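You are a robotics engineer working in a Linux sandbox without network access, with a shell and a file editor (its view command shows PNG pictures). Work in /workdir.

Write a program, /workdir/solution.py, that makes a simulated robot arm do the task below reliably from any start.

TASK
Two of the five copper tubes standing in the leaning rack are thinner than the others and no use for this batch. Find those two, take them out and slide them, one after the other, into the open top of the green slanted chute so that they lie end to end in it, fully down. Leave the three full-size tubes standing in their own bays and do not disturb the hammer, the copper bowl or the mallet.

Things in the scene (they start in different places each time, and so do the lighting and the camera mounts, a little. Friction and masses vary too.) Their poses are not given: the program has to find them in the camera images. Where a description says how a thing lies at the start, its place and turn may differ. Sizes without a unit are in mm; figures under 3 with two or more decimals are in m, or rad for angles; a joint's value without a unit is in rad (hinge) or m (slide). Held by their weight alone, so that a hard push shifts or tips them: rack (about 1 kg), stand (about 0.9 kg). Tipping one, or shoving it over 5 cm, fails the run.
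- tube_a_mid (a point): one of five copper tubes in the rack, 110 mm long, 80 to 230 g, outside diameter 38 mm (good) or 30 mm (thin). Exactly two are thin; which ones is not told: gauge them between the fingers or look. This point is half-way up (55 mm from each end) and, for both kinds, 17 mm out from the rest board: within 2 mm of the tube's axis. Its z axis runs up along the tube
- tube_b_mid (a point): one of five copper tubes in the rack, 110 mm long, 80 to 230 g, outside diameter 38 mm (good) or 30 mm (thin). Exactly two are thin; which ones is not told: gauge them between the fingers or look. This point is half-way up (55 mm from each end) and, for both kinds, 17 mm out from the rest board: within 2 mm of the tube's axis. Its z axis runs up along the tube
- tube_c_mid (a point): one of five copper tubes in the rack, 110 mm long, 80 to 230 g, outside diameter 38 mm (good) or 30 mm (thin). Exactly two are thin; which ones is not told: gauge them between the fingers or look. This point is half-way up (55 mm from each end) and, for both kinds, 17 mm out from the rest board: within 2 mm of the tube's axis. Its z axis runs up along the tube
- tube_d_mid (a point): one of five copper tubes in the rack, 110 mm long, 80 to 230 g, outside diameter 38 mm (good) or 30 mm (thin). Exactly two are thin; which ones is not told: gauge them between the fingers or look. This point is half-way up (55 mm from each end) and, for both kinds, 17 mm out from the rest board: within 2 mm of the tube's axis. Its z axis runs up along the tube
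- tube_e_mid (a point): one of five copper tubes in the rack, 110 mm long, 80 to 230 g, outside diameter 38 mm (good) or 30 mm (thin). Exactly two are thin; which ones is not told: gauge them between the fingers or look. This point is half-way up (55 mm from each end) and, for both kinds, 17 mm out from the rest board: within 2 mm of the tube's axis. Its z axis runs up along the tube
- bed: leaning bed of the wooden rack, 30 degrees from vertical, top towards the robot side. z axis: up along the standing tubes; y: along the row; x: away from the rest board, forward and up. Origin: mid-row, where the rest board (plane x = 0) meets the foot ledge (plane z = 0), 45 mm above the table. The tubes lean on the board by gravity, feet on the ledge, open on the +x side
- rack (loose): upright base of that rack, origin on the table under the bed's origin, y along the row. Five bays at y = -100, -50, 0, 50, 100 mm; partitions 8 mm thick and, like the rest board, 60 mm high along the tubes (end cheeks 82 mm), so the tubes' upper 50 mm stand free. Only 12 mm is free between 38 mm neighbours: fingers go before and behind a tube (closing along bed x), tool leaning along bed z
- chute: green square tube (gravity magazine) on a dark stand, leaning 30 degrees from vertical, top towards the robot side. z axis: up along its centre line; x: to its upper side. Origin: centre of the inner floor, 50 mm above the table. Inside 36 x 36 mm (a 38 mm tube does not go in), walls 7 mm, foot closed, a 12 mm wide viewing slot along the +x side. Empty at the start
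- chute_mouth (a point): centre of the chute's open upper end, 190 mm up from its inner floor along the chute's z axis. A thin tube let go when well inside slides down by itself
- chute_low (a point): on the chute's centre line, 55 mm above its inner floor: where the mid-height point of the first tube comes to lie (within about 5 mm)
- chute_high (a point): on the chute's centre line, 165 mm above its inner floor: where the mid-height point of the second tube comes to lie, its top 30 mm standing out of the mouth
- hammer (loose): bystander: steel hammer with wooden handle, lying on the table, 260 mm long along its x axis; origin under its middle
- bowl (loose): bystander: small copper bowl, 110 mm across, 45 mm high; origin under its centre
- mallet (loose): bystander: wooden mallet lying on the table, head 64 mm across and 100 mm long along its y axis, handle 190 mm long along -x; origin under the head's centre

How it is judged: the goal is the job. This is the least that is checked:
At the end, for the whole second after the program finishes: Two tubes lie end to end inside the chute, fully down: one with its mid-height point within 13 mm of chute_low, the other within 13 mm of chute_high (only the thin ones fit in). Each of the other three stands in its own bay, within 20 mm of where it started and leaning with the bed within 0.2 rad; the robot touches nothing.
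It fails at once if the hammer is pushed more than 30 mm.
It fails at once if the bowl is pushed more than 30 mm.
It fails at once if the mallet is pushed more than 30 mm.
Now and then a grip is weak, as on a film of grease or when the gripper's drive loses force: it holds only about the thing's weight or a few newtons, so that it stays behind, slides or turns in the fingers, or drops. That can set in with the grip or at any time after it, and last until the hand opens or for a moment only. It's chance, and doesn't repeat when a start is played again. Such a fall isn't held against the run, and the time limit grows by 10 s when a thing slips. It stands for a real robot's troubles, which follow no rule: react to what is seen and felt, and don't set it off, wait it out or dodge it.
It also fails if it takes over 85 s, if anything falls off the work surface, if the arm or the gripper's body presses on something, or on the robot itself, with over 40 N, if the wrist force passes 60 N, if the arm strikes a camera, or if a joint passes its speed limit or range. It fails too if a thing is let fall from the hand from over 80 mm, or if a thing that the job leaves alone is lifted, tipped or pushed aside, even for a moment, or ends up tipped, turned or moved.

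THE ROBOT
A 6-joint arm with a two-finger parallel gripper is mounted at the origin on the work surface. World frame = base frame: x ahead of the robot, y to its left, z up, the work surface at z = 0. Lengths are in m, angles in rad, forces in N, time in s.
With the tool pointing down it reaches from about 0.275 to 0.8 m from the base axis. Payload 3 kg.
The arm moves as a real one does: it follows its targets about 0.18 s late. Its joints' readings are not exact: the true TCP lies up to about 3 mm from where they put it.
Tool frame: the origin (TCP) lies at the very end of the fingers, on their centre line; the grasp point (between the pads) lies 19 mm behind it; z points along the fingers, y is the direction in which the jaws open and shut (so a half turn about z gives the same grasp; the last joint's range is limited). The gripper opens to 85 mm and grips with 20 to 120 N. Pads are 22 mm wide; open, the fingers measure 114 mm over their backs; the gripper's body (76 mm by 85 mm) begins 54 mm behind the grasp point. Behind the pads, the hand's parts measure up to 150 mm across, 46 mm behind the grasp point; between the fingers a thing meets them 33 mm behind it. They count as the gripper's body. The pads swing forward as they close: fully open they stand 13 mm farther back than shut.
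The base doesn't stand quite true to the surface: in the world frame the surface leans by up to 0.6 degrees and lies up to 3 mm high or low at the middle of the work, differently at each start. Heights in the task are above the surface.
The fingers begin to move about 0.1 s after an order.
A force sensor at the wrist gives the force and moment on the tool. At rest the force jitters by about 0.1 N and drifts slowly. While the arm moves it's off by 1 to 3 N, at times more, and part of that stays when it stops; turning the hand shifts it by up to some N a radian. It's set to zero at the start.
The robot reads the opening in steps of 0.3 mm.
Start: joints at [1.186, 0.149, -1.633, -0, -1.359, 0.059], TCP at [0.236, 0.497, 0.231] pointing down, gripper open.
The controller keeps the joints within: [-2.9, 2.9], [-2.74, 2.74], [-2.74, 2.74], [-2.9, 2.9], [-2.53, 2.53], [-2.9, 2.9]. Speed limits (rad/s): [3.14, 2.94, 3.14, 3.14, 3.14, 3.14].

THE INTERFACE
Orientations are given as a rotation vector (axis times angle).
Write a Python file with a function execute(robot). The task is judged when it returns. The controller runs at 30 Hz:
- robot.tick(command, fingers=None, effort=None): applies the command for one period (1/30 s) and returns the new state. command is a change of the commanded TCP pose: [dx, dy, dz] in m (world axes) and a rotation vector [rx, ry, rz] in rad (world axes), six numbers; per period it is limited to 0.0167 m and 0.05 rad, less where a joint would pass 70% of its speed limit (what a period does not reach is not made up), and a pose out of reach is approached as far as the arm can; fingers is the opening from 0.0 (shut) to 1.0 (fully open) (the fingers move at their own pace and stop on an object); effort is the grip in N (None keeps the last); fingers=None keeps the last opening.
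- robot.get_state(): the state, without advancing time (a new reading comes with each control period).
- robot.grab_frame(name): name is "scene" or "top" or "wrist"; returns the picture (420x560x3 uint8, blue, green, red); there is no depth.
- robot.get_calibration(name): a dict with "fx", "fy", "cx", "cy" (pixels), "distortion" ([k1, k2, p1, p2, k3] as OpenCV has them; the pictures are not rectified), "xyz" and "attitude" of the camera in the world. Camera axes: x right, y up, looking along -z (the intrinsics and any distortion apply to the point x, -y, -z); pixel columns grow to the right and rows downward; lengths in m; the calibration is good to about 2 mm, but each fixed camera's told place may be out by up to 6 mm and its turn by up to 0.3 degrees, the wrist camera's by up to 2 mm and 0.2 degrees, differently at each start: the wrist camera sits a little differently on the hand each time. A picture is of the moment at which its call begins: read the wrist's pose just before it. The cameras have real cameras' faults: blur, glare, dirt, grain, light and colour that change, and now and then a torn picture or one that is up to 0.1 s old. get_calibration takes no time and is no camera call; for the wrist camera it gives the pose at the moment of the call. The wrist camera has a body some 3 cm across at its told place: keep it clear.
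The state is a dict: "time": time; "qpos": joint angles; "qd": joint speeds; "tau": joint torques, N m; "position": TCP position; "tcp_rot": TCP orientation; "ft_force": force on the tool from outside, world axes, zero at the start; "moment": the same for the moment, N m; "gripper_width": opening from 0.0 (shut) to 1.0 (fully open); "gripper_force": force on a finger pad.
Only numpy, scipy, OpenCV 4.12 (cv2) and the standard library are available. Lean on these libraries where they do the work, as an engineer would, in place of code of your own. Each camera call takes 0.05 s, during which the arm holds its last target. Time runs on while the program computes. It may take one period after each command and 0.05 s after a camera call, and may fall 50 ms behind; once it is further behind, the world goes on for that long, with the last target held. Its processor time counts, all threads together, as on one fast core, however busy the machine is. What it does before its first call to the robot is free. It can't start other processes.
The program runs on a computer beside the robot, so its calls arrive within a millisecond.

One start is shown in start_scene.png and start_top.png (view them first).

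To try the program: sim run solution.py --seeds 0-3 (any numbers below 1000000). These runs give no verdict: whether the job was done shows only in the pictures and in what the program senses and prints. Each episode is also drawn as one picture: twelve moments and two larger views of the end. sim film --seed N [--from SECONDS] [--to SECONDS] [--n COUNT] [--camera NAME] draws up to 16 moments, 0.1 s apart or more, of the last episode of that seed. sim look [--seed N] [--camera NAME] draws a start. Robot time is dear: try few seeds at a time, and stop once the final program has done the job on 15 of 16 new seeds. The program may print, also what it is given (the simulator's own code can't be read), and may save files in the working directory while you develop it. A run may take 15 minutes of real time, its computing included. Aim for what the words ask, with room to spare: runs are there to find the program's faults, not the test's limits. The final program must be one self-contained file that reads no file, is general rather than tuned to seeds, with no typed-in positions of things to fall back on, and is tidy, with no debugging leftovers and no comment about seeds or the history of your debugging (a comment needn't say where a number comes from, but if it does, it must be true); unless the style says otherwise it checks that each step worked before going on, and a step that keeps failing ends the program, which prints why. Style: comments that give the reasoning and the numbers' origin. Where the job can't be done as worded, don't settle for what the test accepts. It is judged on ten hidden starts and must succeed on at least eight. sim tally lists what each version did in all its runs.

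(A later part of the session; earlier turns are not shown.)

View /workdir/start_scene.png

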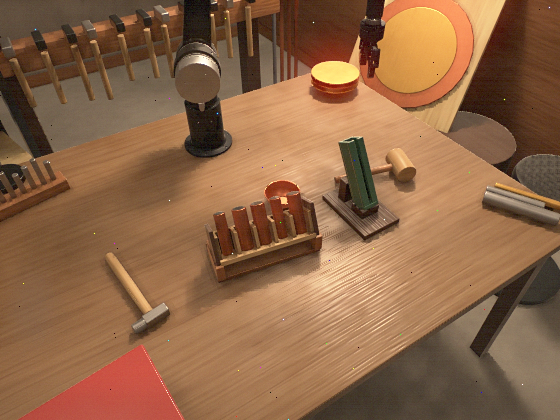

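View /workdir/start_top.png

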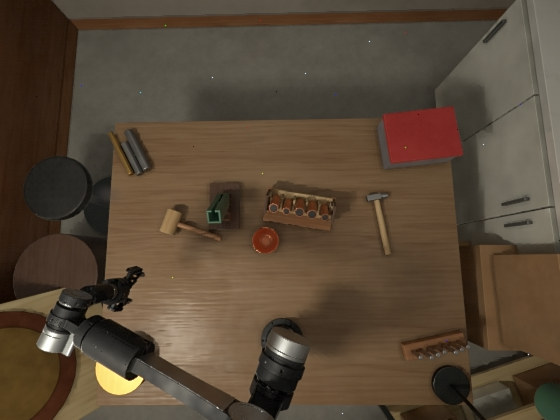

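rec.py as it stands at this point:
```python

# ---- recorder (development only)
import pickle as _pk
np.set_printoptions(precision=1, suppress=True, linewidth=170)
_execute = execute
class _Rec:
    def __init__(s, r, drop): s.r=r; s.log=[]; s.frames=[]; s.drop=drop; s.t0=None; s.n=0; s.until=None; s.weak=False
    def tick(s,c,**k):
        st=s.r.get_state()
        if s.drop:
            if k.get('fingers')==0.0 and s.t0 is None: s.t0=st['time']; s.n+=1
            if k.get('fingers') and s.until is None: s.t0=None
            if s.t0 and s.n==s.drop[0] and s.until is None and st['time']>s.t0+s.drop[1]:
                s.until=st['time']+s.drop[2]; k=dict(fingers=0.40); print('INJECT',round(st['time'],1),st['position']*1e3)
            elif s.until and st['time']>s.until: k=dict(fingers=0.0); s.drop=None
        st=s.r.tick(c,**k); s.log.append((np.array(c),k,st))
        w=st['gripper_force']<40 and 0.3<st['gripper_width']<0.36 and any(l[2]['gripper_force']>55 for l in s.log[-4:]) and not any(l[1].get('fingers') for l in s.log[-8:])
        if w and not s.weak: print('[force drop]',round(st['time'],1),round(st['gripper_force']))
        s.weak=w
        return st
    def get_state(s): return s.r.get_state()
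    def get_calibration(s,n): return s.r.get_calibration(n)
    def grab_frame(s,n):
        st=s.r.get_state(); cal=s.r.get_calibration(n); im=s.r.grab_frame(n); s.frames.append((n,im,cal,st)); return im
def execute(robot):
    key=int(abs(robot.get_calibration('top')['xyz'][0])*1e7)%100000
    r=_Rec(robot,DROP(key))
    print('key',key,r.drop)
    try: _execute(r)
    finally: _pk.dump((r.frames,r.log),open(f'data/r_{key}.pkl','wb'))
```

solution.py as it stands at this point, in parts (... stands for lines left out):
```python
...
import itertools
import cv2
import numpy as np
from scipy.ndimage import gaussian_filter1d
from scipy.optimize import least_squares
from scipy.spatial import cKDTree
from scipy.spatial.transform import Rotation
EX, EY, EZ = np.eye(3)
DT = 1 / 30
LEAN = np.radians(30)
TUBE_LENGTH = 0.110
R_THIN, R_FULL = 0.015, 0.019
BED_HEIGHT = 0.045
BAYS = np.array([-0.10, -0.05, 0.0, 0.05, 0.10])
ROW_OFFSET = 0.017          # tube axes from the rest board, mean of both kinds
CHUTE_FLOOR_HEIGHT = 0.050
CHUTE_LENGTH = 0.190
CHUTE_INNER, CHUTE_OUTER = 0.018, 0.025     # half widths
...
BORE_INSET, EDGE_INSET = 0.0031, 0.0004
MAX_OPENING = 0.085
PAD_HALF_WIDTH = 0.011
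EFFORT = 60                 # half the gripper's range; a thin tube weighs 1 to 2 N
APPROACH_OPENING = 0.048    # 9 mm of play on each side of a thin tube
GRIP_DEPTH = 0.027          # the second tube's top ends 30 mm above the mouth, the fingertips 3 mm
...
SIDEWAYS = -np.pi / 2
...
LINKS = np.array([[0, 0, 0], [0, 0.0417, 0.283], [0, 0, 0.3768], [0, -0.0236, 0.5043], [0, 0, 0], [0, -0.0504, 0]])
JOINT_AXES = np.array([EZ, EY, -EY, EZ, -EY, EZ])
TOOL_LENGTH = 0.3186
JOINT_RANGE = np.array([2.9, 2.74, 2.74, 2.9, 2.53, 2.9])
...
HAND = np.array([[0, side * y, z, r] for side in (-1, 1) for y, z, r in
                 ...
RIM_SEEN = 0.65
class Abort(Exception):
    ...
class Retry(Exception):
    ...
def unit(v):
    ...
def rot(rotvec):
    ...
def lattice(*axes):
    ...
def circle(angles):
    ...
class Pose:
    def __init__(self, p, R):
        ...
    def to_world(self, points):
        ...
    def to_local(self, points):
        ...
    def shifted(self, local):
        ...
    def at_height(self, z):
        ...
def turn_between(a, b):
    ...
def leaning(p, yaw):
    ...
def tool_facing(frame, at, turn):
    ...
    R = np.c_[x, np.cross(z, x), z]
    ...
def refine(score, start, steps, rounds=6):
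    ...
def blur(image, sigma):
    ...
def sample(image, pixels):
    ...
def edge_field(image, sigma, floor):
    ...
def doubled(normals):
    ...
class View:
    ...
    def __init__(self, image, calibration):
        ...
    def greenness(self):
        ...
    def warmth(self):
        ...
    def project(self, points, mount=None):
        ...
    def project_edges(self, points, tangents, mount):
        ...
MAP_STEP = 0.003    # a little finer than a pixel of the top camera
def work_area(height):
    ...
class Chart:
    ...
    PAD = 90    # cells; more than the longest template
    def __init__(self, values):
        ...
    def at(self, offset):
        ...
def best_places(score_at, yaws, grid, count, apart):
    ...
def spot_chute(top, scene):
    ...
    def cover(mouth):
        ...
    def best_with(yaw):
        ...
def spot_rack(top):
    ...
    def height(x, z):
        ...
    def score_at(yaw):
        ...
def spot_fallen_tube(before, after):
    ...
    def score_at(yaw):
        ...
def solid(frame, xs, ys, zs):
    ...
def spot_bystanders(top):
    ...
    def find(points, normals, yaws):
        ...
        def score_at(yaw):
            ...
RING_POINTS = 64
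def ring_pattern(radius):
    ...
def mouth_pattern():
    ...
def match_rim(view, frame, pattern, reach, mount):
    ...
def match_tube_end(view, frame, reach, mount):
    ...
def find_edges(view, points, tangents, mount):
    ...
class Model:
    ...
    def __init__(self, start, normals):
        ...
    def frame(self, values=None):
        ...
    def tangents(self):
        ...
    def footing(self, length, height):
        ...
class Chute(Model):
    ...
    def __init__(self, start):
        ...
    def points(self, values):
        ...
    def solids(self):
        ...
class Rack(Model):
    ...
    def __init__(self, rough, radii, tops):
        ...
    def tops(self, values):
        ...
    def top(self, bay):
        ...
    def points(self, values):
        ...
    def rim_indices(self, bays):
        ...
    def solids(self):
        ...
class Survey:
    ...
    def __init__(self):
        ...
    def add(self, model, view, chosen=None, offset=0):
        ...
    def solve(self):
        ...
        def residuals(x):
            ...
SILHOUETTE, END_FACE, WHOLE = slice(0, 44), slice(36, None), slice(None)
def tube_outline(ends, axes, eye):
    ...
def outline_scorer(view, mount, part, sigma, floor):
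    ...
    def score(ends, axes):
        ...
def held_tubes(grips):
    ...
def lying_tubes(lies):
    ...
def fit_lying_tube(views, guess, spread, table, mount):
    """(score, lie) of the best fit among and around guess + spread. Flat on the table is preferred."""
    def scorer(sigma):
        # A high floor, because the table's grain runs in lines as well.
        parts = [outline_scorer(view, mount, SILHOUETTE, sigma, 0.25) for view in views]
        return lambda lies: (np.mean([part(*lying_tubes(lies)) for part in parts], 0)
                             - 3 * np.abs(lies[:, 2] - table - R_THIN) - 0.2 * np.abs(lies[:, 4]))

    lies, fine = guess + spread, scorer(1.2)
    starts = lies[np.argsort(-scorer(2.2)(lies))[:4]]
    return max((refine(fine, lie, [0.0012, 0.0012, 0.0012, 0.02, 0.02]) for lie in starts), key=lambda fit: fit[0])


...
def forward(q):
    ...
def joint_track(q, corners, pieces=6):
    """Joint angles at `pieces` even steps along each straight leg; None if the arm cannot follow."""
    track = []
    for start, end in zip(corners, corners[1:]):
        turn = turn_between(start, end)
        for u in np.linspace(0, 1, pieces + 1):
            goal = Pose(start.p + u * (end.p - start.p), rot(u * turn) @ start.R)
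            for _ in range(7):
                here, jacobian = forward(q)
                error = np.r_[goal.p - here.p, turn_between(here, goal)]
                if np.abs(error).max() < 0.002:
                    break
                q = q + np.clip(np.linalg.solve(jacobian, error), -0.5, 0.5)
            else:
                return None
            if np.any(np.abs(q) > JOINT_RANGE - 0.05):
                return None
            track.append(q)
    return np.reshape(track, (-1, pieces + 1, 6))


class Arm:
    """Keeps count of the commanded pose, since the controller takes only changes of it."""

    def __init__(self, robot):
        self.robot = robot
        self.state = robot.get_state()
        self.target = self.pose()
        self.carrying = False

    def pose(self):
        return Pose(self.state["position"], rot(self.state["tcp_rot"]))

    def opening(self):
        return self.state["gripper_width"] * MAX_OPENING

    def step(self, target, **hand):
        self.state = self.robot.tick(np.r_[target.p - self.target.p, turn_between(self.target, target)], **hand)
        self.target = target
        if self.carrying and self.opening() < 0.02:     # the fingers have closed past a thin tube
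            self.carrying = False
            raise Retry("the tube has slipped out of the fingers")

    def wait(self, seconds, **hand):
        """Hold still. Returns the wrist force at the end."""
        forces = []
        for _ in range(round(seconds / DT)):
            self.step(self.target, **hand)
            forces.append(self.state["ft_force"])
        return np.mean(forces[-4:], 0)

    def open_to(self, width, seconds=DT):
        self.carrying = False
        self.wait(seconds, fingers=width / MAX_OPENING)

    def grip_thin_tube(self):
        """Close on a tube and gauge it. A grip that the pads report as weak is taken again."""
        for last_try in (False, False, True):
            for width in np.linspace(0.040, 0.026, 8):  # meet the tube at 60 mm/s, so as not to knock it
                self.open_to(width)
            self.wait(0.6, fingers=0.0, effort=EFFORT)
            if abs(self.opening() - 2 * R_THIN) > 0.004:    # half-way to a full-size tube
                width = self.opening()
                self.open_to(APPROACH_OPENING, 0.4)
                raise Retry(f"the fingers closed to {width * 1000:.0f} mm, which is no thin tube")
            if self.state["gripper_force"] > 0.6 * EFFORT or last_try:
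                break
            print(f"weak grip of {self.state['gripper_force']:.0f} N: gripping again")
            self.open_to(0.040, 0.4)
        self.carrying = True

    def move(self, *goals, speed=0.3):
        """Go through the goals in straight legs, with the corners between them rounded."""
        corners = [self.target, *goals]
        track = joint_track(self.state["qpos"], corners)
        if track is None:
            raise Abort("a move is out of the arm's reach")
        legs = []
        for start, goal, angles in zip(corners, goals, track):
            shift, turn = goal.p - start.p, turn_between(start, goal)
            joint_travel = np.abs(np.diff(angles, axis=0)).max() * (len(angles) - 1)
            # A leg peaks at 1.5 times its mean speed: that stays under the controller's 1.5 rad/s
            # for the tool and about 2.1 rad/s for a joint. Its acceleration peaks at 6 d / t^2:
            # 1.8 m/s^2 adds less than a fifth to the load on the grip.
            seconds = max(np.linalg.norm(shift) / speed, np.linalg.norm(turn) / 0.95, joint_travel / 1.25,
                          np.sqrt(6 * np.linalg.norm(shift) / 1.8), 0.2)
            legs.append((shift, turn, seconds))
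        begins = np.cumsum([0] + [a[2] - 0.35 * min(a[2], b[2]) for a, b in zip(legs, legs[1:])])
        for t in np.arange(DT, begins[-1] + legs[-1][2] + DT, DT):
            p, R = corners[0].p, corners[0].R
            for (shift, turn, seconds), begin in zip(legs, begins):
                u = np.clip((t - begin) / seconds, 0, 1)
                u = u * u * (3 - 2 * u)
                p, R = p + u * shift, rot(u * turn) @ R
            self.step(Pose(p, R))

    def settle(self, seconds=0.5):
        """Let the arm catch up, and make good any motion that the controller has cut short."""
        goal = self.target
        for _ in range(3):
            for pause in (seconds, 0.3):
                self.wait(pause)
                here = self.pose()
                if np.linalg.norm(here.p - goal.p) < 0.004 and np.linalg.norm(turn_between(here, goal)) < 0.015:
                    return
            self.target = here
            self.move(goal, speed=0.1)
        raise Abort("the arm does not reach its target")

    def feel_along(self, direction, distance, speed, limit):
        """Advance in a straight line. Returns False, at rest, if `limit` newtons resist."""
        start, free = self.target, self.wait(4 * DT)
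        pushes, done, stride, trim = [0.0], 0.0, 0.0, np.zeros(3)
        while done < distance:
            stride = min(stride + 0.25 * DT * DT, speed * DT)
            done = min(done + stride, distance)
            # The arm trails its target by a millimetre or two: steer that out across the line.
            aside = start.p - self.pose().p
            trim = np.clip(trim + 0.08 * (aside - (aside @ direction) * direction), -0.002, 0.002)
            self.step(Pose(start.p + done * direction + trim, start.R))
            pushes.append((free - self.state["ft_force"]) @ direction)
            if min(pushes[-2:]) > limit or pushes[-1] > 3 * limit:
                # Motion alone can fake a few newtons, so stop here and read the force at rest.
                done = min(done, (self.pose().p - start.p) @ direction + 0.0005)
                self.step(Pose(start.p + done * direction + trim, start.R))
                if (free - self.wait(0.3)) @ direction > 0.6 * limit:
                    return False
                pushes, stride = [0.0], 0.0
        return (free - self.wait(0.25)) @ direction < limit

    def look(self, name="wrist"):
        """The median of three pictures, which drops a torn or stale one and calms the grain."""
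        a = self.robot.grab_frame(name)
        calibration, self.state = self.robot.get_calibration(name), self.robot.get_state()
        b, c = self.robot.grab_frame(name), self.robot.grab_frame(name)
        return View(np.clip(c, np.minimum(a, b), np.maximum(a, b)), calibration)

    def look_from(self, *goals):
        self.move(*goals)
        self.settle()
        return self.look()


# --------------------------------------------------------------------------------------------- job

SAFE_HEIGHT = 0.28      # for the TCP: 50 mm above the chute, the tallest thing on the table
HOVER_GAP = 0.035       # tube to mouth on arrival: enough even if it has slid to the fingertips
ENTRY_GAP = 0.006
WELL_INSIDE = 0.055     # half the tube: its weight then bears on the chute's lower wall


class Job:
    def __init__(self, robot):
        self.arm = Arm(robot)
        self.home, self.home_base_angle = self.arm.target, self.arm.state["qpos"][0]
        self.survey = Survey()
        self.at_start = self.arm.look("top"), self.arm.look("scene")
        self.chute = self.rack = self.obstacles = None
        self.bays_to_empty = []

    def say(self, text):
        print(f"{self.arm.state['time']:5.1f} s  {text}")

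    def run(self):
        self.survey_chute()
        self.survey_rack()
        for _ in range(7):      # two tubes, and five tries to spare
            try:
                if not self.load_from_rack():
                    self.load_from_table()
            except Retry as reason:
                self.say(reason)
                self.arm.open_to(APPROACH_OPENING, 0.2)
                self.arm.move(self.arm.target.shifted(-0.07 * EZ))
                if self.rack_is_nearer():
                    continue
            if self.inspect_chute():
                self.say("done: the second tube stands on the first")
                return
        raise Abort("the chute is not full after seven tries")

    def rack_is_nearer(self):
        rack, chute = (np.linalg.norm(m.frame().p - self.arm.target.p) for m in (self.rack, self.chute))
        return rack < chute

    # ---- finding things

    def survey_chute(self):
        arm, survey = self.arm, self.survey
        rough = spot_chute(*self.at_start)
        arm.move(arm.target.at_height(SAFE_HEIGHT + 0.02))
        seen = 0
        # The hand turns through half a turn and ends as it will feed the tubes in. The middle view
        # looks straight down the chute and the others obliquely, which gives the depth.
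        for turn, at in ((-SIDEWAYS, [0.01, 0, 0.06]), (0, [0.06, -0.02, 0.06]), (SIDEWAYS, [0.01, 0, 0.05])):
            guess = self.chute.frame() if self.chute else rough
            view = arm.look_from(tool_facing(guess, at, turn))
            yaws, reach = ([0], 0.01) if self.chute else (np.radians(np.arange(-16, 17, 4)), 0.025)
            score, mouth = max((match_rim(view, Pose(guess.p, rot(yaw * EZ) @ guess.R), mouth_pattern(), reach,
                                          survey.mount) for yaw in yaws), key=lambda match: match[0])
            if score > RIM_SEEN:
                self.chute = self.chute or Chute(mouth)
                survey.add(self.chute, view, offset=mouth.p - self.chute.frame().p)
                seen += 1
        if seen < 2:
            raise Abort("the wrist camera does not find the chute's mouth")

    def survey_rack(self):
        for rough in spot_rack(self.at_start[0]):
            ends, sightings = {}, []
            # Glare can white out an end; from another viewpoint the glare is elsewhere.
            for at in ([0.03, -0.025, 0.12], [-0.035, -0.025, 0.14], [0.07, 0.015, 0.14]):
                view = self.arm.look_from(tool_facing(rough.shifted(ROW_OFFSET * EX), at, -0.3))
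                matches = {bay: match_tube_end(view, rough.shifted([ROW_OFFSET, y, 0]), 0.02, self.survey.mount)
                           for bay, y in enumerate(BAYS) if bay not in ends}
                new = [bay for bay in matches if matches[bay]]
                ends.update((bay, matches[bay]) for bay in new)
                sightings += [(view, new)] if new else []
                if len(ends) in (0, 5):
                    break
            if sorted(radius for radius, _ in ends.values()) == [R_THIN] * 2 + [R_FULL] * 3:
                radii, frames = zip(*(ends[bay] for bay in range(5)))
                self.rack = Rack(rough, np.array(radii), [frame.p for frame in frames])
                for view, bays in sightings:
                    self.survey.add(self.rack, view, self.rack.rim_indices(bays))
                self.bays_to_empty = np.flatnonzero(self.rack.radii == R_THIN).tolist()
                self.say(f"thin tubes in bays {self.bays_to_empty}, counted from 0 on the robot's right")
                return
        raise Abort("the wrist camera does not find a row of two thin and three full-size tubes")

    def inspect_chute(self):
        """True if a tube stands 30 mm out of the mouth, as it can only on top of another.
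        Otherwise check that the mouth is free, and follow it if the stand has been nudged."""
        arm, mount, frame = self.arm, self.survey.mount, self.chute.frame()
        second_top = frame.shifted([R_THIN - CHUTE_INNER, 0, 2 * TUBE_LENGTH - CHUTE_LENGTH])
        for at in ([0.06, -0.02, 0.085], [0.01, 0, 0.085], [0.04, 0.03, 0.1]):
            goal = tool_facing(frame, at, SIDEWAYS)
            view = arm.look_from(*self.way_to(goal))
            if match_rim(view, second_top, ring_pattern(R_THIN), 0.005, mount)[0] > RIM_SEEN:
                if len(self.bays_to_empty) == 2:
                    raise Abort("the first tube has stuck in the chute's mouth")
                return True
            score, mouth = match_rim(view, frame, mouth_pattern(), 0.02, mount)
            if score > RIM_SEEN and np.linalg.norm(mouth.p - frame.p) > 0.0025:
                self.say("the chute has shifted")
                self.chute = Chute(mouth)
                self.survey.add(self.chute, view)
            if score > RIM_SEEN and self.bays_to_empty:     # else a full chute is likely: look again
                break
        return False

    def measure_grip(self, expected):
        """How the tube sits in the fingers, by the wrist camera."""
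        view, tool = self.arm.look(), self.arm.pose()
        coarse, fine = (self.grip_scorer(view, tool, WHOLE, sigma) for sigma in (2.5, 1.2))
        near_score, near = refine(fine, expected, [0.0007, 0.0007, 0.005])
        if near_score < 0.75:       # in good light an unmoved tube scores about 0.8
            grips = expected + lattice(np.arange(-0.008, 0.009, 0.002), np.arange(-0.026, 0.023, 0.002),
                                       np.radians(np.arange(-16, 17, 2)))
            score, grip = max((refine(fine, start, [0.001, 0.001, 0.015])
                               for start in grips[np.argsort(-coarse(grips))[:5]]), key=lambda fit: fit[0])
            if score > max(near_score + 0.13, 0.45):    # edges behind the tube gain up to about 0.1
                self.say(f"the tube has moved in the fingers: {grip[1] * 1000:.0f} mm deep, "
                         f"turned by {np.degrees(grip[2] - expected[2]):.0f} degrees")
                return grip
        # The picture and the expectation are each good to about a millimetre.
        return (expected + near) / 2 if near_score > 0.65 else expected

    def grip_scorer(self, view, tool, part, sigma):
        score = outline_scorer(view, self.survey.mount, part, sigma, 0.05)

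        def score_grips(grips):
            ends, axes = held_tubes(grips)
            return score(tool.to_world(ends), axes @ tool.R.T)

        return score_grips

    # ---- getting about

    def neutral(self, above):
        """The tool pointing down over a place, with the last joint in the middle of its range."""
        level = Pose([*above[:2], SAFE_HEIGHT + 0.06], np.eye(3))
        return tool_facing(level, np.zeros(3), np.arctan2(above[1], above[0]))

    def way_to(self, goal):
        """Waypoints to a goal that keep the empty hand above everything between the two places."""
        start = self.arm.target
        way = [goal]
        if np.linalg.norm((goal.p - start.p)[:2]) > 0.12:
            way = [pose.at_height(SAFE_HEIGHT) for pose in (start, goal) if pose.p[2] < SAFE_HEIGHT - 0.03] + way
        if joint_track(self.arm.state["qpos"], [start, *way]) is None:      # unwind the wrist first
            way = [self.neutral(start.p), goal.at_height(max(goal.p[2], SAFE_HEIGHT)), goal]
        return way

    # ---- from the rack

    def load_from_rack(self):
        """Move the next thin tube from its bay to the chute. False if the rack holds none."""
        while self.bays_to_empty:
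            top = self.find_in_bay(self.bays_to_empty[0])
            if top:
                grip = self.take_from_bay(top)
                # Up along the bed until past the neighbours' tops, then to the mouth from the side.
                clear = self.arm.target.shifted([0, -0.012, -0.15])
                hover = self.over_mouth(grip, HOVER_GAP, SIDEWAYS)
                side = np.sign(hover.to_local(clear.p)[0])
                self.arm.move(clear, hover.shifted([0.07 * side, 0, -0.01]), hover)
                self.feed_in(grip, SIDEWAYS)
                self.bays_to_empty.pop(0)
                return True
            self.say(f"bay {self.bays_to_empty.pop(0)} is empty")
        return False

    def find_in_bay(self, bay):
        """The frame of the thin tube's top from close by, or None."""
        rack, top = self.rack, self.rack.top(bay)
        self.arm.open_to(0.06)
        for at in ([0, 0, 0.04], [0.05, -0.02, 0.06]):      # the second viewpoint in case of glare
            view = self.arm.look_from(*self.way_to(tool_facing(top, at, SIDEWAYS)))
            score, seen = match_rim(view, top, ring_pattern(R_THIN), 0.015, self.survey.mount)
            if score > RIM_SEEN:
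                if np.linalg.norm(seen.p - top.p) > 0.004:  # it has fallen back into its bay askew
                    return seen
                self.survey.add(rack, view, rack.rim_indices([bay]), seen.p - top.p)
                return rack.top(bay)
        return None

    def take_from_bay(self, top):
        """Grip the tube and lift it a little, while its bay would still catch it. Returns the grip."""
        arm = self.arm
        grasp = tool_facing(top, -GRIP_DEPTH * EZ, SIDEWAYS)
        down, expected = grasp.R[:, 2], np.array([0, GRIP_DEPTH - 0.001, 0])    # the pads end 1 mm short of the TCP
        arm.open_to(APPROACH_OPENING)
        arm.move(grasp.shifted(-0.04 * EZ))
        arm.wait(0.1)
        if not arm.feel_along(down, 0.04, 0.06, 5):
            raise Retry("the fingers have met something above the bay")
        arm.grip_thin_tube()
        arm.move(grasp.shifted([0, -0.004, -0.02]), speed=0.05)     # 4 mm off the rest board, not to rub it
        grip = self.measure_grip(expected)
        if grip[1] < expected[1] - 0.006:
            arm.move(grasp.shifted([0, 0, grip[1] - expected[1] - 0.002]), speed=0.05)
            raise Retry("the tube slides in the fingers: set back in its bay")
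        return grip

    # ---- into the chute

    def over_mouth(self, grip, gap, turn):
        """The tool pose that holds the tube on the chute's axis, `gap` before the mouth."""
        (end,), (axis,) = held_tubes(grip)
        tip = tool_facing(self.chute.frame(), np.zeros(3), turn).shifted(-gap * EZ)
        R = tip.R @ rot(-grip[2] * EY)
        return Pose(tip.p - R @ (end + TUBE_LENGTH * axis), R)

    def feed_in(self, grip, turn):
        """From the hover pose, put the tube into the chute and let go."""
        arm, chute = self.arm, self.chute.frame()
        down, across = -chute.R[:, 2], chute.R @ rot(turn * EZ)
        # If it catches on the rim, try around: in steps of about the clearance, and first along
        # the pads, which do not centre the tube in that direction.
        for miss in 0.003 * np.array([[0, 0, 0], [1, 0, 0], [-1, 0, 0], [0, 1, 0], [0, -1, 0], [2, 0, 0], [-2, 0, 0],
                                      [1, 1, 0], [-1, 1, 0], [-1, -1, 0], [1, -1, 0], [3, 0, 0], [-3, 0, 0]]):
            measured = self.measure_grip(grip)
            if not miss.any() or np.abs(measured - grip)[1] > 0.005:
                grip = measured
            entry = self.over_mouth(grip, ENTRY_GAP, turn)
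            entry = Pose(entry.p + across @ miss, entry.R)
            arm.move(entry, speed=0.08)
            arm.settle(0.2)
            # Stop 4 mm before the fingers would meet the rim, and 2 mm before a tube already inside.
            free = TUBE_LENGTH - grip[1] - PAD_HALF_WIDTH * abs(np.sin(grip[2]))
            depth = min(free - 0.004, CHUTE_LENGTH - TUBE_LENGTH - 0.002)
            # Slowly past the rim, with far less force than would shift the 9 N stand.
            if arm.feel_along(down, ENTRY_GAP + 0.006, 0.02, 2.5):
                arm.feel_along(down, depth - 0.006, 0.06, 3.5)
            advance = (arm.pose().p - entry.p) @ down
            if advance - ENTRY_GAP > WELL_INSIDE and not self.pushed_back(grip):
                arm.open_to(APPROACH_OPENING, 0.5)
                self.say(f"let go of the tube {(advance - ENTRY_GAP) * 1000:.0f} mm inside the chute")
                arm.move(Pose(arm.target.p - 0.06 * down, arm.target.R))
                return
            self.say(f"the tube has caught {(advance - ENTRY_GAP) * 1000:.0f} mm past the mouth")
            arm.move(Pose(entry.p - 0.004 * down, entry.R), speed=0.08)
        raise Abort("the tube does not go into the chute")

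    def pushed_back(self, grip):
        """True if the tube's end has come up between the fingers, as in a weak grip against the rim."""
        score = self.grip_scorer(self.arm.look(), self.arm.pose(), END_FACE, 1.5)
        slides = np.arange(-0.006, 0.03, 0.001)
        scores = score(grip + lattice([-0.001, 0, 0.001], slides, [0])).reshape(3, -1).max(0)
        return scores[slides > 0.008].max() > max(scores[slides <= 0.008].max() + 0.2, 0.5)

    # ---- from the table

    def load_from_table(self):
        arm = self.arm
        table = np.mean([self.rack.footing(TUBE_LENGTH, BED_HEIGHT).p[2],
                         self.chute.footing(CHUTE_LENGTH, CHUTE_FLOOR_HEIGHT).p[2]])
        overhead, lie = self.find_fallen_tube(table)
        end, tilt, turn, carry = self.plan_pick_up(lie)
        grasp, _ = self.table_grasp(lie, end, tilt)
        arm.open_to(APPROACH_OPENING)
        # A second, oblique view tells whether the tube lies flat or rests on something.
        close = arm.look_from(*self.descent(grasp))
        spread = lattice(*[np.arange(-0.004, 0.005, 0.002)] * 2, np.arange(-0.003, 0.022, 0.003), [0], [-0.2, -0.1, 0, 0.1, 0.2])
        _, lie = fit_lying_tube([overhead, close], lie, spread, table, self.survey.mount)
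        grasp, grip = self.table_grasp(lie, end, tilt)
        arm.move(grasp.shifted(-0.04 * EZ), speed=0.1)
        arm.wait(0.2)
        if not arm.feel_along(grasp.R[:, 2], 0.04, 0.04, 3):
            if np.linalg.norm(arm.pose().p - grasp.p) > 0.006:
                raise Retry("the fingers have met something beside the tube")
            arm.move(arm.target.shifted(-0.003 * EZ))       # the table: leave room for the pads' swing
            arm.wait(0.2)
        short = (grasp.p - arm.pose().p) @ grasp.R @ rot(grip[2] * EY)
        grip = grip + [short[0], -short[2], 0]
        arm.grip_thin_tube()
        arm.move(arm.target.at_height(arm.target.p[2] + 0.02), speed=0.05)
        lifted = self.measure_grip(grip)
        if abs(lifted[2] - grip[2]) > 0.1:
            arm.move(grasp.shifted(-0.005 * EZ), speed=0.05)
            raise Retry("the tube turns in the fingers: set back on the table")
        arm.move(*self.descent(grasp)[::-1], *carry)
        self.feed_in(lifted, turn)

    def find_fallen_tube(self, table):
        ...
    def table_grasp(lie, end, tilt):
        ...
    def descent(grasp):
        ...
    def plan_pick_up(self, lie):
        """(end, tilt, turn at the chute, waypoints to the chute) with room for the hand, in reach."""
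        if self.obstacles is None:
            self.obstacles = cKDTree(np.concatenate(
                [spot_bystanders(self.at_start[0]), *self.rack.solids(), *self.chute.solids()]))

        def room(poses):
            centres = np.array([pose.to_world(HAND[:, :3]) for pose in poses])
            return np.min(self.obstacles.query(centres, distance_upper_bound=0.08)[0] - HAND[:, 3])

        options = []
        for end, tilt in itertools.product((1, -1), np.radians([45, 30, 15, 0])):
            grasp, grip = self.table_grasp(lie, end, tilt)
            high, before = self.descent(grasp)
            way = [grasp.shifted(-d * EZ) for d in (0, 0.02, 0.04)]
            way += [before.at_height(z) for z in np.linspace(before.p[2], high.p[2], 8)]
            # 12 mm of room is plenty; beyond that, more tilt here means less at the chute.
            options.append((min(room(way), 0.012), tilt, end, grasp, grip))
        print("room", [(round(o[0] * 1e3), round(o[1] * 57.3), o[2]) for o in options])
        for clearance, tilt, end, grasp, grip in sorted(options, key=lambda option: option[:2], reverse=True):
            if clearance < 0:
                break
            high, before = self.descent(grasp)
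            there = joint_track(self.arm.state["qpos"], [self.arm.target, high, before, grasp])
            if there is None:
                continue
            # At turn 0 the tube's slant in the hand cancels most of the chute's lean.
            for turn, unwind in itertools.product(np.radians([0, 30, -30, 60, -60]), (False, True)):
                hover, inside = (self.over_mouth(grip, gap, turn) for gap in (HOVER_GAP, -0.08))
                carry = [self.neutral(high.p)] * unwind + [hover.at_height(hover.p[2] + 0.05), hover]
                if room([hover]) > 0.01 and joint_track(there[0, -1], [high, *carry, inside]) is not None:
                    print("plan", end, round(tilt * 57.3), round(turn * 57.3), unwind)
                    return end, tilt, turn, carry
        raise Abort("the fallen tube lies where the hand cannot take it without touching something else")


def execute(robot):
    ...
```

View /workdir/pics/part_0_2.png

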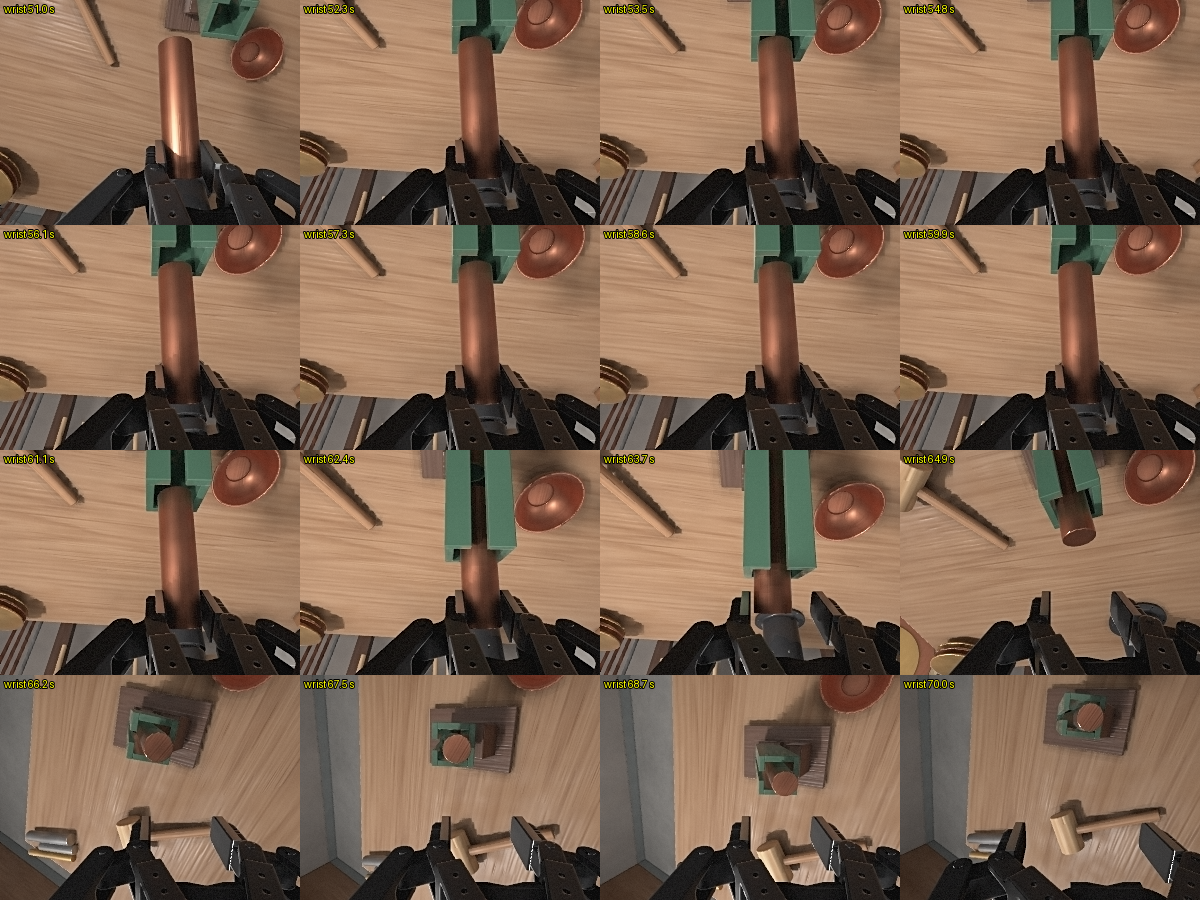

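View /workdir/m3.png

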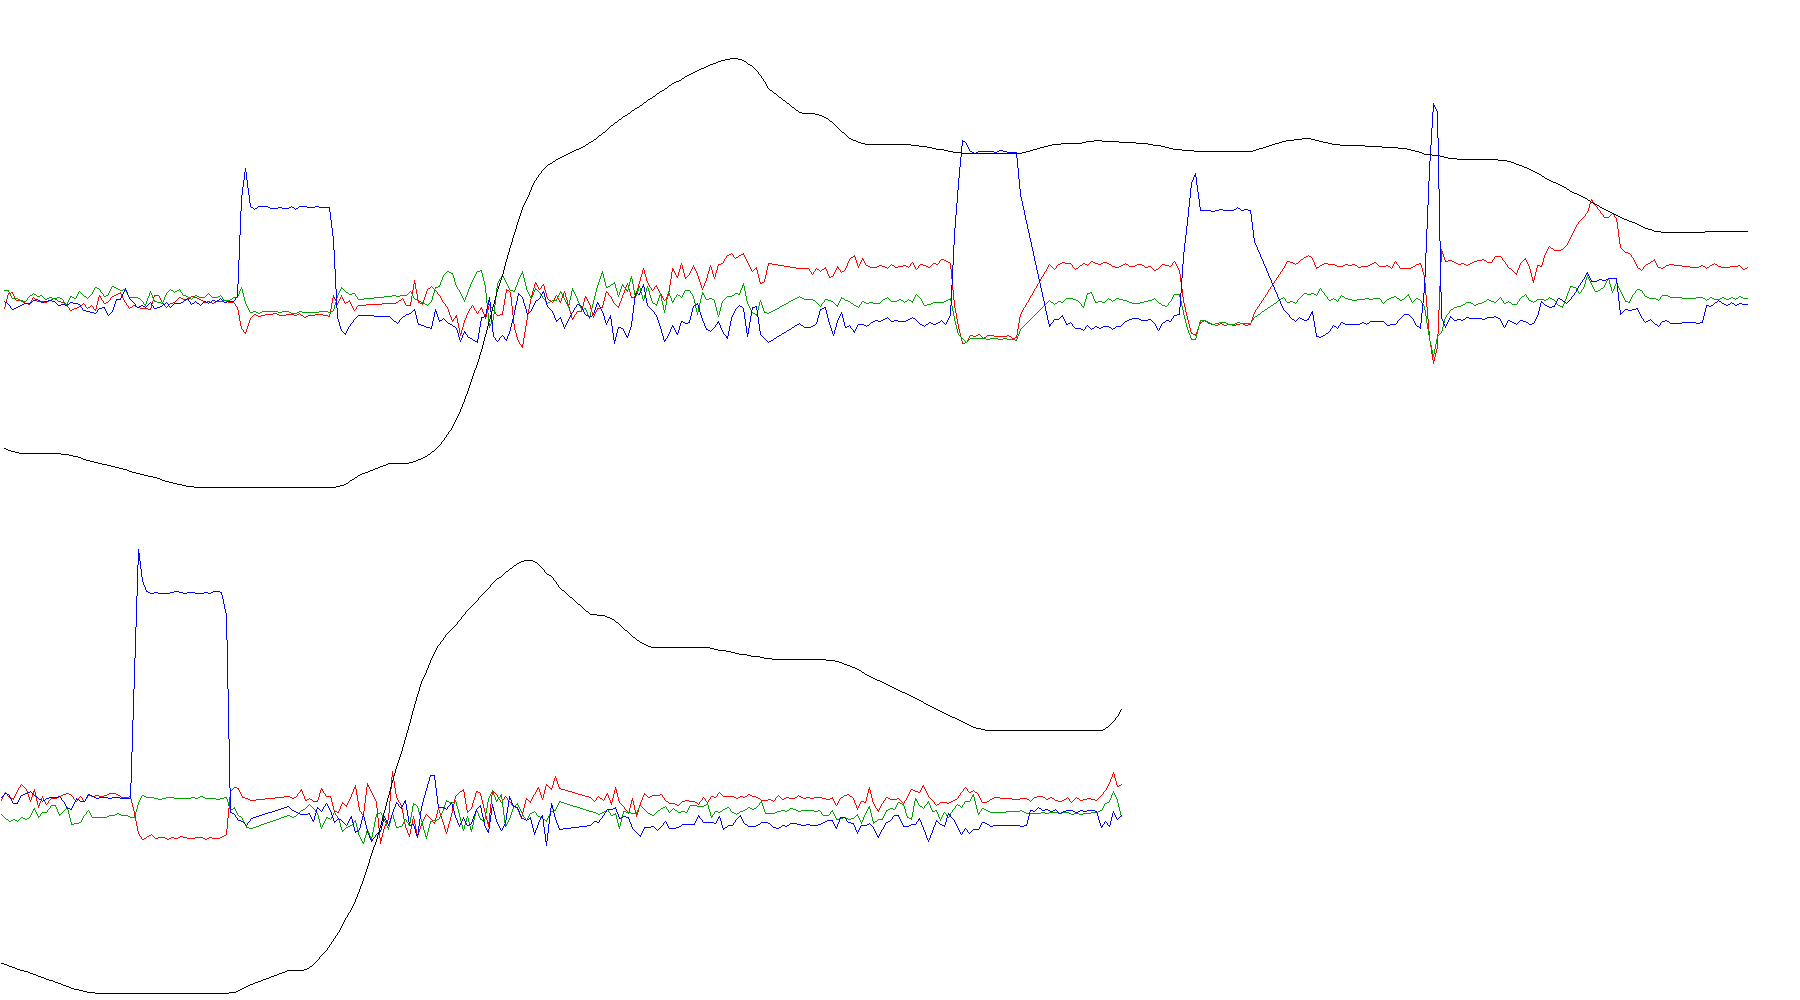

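```bash
cd /workdir; python3 - <<'E'
s=open('solution.py').read()
def rep(a,b):
    global s
    assert s.count(a)==1,(s.count(a),a)
    s=s.replace(a,b)
rep('''    """(score, lie) of the best fit among and around guess + spread. Flat on the table is preferred."""
    def scorer(sigma):
        # A high floor, because the table's grain runs in lines as well.
        parts = [outline_scorer(view, mount, SILHOUETTE, sigma, 0.25) for view in views]
        return lambda lies: (np.mean([part(*lying_tubes(lies)) for part in parts], 0)
                             - 3 * np.abs(lies[:, 2] - table - R_THIN) - 0.2 * np.abs(lies[:, 4]))

    lies, fine = guess + spread, scorer(1.2)
''','''    """(score, lie) of the best fit among and around guess + spread.

    Height and pitch show only faintly, so a lie other than flat on the table must fit clearly better."""
    def scorer(sigma):
        # A high floor, because the table's grain runs in lines as well.
        parts = [outline_scorer(view, mount, SILHOUETTE, sigma, 0.25) for view in views]
        return lambda lies: (np.mean([part(*lying_tubes(lies)) for part in parts], 0)
                             - 5 * np.abs(lies[:, 2] - table - R_THIN) - 0.1 * (np.abs(lies[:, 4]) > 1e-6))

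    lies, fine = guess + spread, scorer(1.2)
''')
rep('''        spread = lattice(*[np.arange(-0.004, 0.005, 0.002)] * 2, np.arange(-0.003, 0.022, 0.003), [0], [-0.2, -0.1, 0, 0.1, 0.2])
        _, lie = fit_lying_tube([overhead, close], lie, spread, table, self.survey.mount)
''','''        spread = lattice(*[np.arange(-0.004, 0.005, 0.002)] * 2, np.arange(-0.003, 0.022, 0.003), [0],
                         [-0.3, -0.2, -0.1, 0, 0.1, 0.2, 0.3])
        flat = np.r_[lie[:2], table + R_THIN, lie[3], 0]
        _, lie = fit_lying_tube([overhead, close], flat, spread, table, self.survey.mount)
        print("lie2", round(_, 2), lie * [1e3, 1e3, 1e3, 57.3, 57.3])
''')
rep('''        arm.move(*self.descent(grasp)[::-1], *carry)
        self.feed_in(lifted, turn)
''','''        # In this posture the joints' errors place the hand a little differently, but the mouth is
        # in view beside the tube: aim by that.
        view, chute = arm.look_from(*self.descent(grasp)[::-1], *carry), self.chute.frame()
        score, mouth = match_rim(view, chute, mouth_pattern(), 0.008, self.survey.mount)
        print("mouth", round(score, 2), chute.to_local(mouth.p) * 1e3, grip * [1e3, 1e3, 57.3], lifted * [1e3, 1e3, 57.3])
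        self.feed_in(lifted, turn, mouth.p - chute.p if score > RIM_SEEN else np.zeros(3))
''')
rep('''                self.feed_in(grip, SIDEWAYS)
                self.bays_to_empty.pop(0)
''','''                self.bays_to_empty.pop(0)
                self.feed_in(grip, SIDEWAYS, np.zeros(3))
''')
rep("if len(self.bays_to_empty) == 2:","if self.bays_to_empty:")
rep('''            if match_rim(view, second_top, ring_pattern(R_THIN), 0.005, mount)[0] > RIM_SEEN:
''','''            if max(match_rim(view, second_top, end, 0.005, mount)[0] for end in either_end) > RIM_SEEN:
''')
rep('''        for at in ([0.06, -0.02, 0.085]''','''        # A tube from the table may be upside down, and its other end shows only the outer circle.
        ring = ring_pattern(R_THIN)
        either_end = ring, [half[RING_POINTS // 2:] for half in ring]
        for at in ([0.06, -0.02, 0.085]''')
a=s.index('    def feed_in');b=s.index('    # ---- from the table')
s=s[:a]+'''    def feed_in(self, grip, turn, correction):
        """From the hover pose, put the tube into the chute and let go."""
        arm, chute = self.arm, self.chute.frame()
        down, across = -chute.R[:, 2], chute.R @ rot(turn * EZ)
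        grip = self.measure_grip(grip)
        # If it catches on the rim, try around: in steps of the clearance, and first along the
        # pads, which do not centre the tube in that direction.
        for x, y in ((0, 0), (1, 0), (-1, 0), (0, 1), (0, -1), (2, 0), (-2, 0),
                     (1, 1), (-1, 1), (-1, -1), (1, -1), (3, 0), (-3, 0)):
            entry = self.over_mouth(grip, ENTRY_GAP, turn)
            entry = Pose(entry.p + correction + (CHUTE_INNER - R_THIN) * across @ [x, y, 0], entry.R)
            arm.move(entry, speed=0.08)
            arm.settle(0.2)
            # Stop 4 mm before the fingers would meet the rim, and 2 mm before a tube already inside.
            free = TUBE_LENGTH - grip[1] - PAD_HALF_WIDTH * abs(np.sin(grip[2]))
            depth = min(free - 0.004, CHUTE_LENGTH - TUBE_LENGTH - 0.002)
            # Slowly past the rim. A push along the chute goes into the stand's foot and does not tip it.
            if arm.feel_along(down, ENTRY_GAP + 0.006, 0.015, 2.5):
                arm.feel_along(down, depth - 0.006, 0.06, 3.5)
            slide = self.measure_slide(grip)
            inside = (arm.pose().p - entry.p) @ down - ENTRY_GAP - slide
            if inside > WELL_INSIDE:
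                arm.open_to(APPROACH_OPENING, 0.5)
                self.say(f"let go of the tube {inside * 1000:.0f} mm inside the chute")
                arm.move(Pose(arm.target.p - 0.06 * down, arm.target.R))
                return
            self.say(f"the tube has caught {inside * 1000:.0f} mm past the mouth")
            arm.move(Pose(entry.p - (HOVER_GAP if slide else 0.002) * down, entry.R), speed=0.08)
            if slide:
                grip = self.measure_grip(grip + [0, slide, 0])
        raise Abort("the tube does not go into the chute")

    def measure_slide(self, grip):
        """How far the tube's held end has come up between the fingers; 0 unless that is plain to see.
        In a weak grip the rim can push the tube back with hardly any force at the wrist."""
        score = self.grip_scorer(self.arm.look(), self.arm.pose(), END_FACE, 1.5)
        slides = np.arange(-0.024, 0.04, 0.001)
        scores = score(grip + lattice([-0.001, 0, 0.001], slides, [0])).reshape(3, -1).max(0)
        unmoved = scores[np.abs(slides) < 0.006].max()
        return slides[scores.argmax()] if scores.max() > max(unmoved + 0.2, 0.5) else 0.0

'''+s[b:]
rep('''        start, free = self.target, self.wait(4 * DT)
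''','''        start, free, origin = self.target, self.wait(4 * DT), self.pose().p
''')
rep("done = min(done, (self.pose().p - start.p) @ direction + 0.0005)","done = min(done, (self.pose().p - origin) @ direction + 0.0003)")
rep("if np.linalg.norm((goal.p - start.p)[:2]) > 0.12:","if np.linalg.norm(goal.p - start.p) > 0.13:     # shorter moves are above the rack or the chute")
rep('''            self.obstacles = cKDTree(np.concatenate(
                [spot_bystanders(self.at_start[0]), *self.rack.solids(), *self.chute.solids()]))
''','''            shoulder = solid(Pose(np.zeros(3), np.eye(3)), (0, 0.1), (-0.1, 0.1), (0, 0.38))    # the robot's own
            self.obstacles = cKDTree(np.concatenate(
                [spot_bystanders(self.at_start[0]), *self.rack.solids(), *self.chute.solids(), shoulder]))
''')
open('solution.py','w').write(s)
r=open('rec.py').read()
r=r.replace("finally: _pk.dump((r.frames,r.log),open(f'data/r_{key}.pkl','wb'))","""finally:
        fr=[]
        for i in range(0,len(r.frames)-2,3):
            a,b,c=[f[1] for f in r.frames[i:i+3]]; m=np.clip(c,np.minimum(a,b),np.maximum(a,b)); f=r.frames[i+1]; fr+=[(f[0],m,f[2],f[3])]*3
        _pk.dump((fr,r.log),open(f'data/r_{key}.pkl','wb'))""")
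open('rec.py','w').write(r)
E
rm data/r_97601.pkl; cat solution.py rec.py inj.py > dev.py; sim run dev.py --seeds 8-13
```

```text
seed 8: ran (42.27 s, 2.1 s of it while the program computed)
  peaks (forces smoothed over 0.04 s; joint_speed as a share of its limit): {'wrist_N': 9.22, 'joint_speed': 0.56}
  printed:
    key 65982 (2, 2.4, 0.35)
     10.8 s  thin tubes in bays [2, 4], counted from 0 on the robot's right
    [force drop] 16.2 31
     22.5 s  let go of the tube 78 mm inside the chute
    INJECT 30.6 [456.1  70.2 303.6]
     31.3 s  the tube has slipped out of the fingers
    lie 0.73 [418.2 251.8  15.7   7.2   0. ] 0.7080933218991531
     40.2 s  found the fallen tube at x 0.42, y 0.25
    room [(-10, 45, 1), (-12, 30, 1), (-10, 15, 1), (-9, 0, 1), (-22, 45, -1), (-23, 30, -1), (-22, 15, -1), (-17, 0, -1)]
    stopped: the fallen tube lies where the hand cannot take it without touching something else
seed 9: ran (62.68 s, 2.27 s of it while the program computed)
  peaks (forces smoothed over 0.04 s; joint_speed as a share of its limit): {'wrist_N': 7.06, 'joint_speed': 0.52}
  printed:
    key 7797 (2, 2.43, 0.35)
     10.9 s  thin tubes in bays [0, 1], counted from 0 on the robot's right
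     23.3 s  let go of the tube 78 mm inside the chute
    INJECT 32.1 [479.7 -14.7 302.3]
     32.7 s  the tube has slipped out of the fingers
     38.5 s  bay 1 is empty
    lie 0.67 [612.6 170.   15.4  33.4   0. ] 0.36725075298264104
     43.9 s  found the fallen tube at x 0.61, y 0.17
    room [(-2, 45, 1), (12, 30, 1), (12, 15, 1), (12, 0, 1), (12, 45, -1), (12, 30, -1), (12, 15, -1), (12, 0, -1)]
    plan 1 30 0 False
    lie2 0.57 [608.4 174.5  14.3  33.8   0. ]
    mouth 0.68 [ 1.5  0.  -0. ] [ 6.4 21.4 60. ] [ 6.4 21.4 60. ]
     57.7 s  let go of the tube 74 mm inside the chute
     61.3 s  done: the second tube stands on the first
seed 10: ran (45.7 s, 2.27 s of it while the program computed)
  peaks (forces smoothed over 0.04 s; joint_speed as a share of its limit): {'wrist_N': 6.6, 'joint_speed': 0.57}
  printed:
    key 74284 (1, 3.09, 0.35)
     12.6 s  thin tubes in bays [1, 4], counted from 0 on the robot's right
    INJECT 20.7 [478.5 130.2 324.8]
     21.4 s  the tube has slipped out of the fingers
     35.3 s  let go of the tube 78 mm inside the chute
    lie 0.68 [420.2 332.3  16.5  27.8   0. ] 1.0672874579234701
     43.7 s  found the fallen tube at x 0.42, y 0.33
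    room [(-7, 45, 1), (-8, 30, 1), (-9, 15, 1), (-10, 0, 1), (-25, 45, -1), (-13, 30, -1), (-12, 15, -1), (-11, 0, -1)]
    stopped: the fallen tube lies where the hand cannot take it without touching something else
seed 11: ran (45.4 s, 2.03 s of it while the program computed)
  peaks (forces smoothed over 0.04 s; joint_speed as a share of its limit): {'wrist_N': 7.08, 'joint_speed': 0.52}
  printed:
    key 35682 (1, 3.04, 0.35)
     10.6 s  thin tubes in bays [1, 3], counted from 0 on the robot's right
    INJECT 18.1 [391.7  49.5 328. ]
     18.7 s  the tube has slipped out of the fingers
     32.1 s  let go of the tube 77 mm inside the chute
    lie 0.27 [138.2   6.6  14.3 -18.9   0. ] -0.6963265789014448
    lie 0.29 [321.3 123.   14.3  34.    0. ] -0.6963265789014448
    lie 0.38 [387.5 114.5  14.3 113.5   0. ] -0.6963265789014448
    stopped: a thin tube is missing: it is not seen in its bay, in the chute or on the table
seed 12: ran (36.46 s, 1.61 s of it while the program computed)
  peaks (forces smoothed over 0.04 s; joint_speed as a share of its limit): {'wrist_N': 16.27, 'joint_speed': 0.47}
  printed:
    key 16910 (2, 2.96, 0.35)
      9.7 s  thin tubes in bays [2, 4], counted from 0 on the robot's right
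     21.7 s  let go of the tube 78 mm inside the chute
    [force drop] 29.1 24
    INJECT 30.4 [417.3 332.6 326.7]
     31.0 s  the tube has slipped out of the fingers
    stopped: a move is out of the arm's reach
seed 13: ran (66.15 s, 2.63 s of it while the program computed)
  peaks (forces smoothed over 0.04 s; joint_speed as a share of its limit): {'wrist_N': 14.3, 'joint_speed': 0.51}
  printed:
    key 42974 (1, 2.59, 0.35)
     10.1 s  thin tubes in bays [0, 4], counted from 0 on the robot's right
    INJECT 17.1 [444.3 -23.5 301.8]
     17.7 s  the tube has slipped out of the fingers
     23.4 s  bay 0 is empty
     34.8 s  let go of the tube 78 mm inside the chute
    lie 0.77 [670.2  89.   17.1  41.7   0. ] 1.9375351643441743
     43.2 s  found the fallen tube at x 0.67, y 0.09
    room [(-52, 45, 1), (-53, 30, 1), (-46, 15, 1), (-17, 0, 1), (12, 45, -1), (12, 30, -1), (12, 15, -1), (12, 0, -1)]
    plan -1 15 0 False
    lie2 0.78 [669.5  88.6  15.6  42.    0. ]
    mouth 0.14 [-5.   2.5  0. ] [ 8.2 22.  75. ] [ 8.2 22.  75. ]
     60.9 s  let go of the tube 73 mm inside the chute
     64.8 s  done: the second tube stands on the first
seed 8 drawn, picture: /workdir/pics/film_27_8.png
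seed 9 drawn, picture: /workdir/pics/film_27_9.png
seed 10 drawn, picture: /workdir/pics/film_27_10.png
seed 11 drawn, picture: /workdir/pics/film_27_11.png
seed 12 drawn, picture: /workdir/pics/film_27_12.png
seed 13 drawn, picture: /workdir/pics/film_27_13.png
6 run
```

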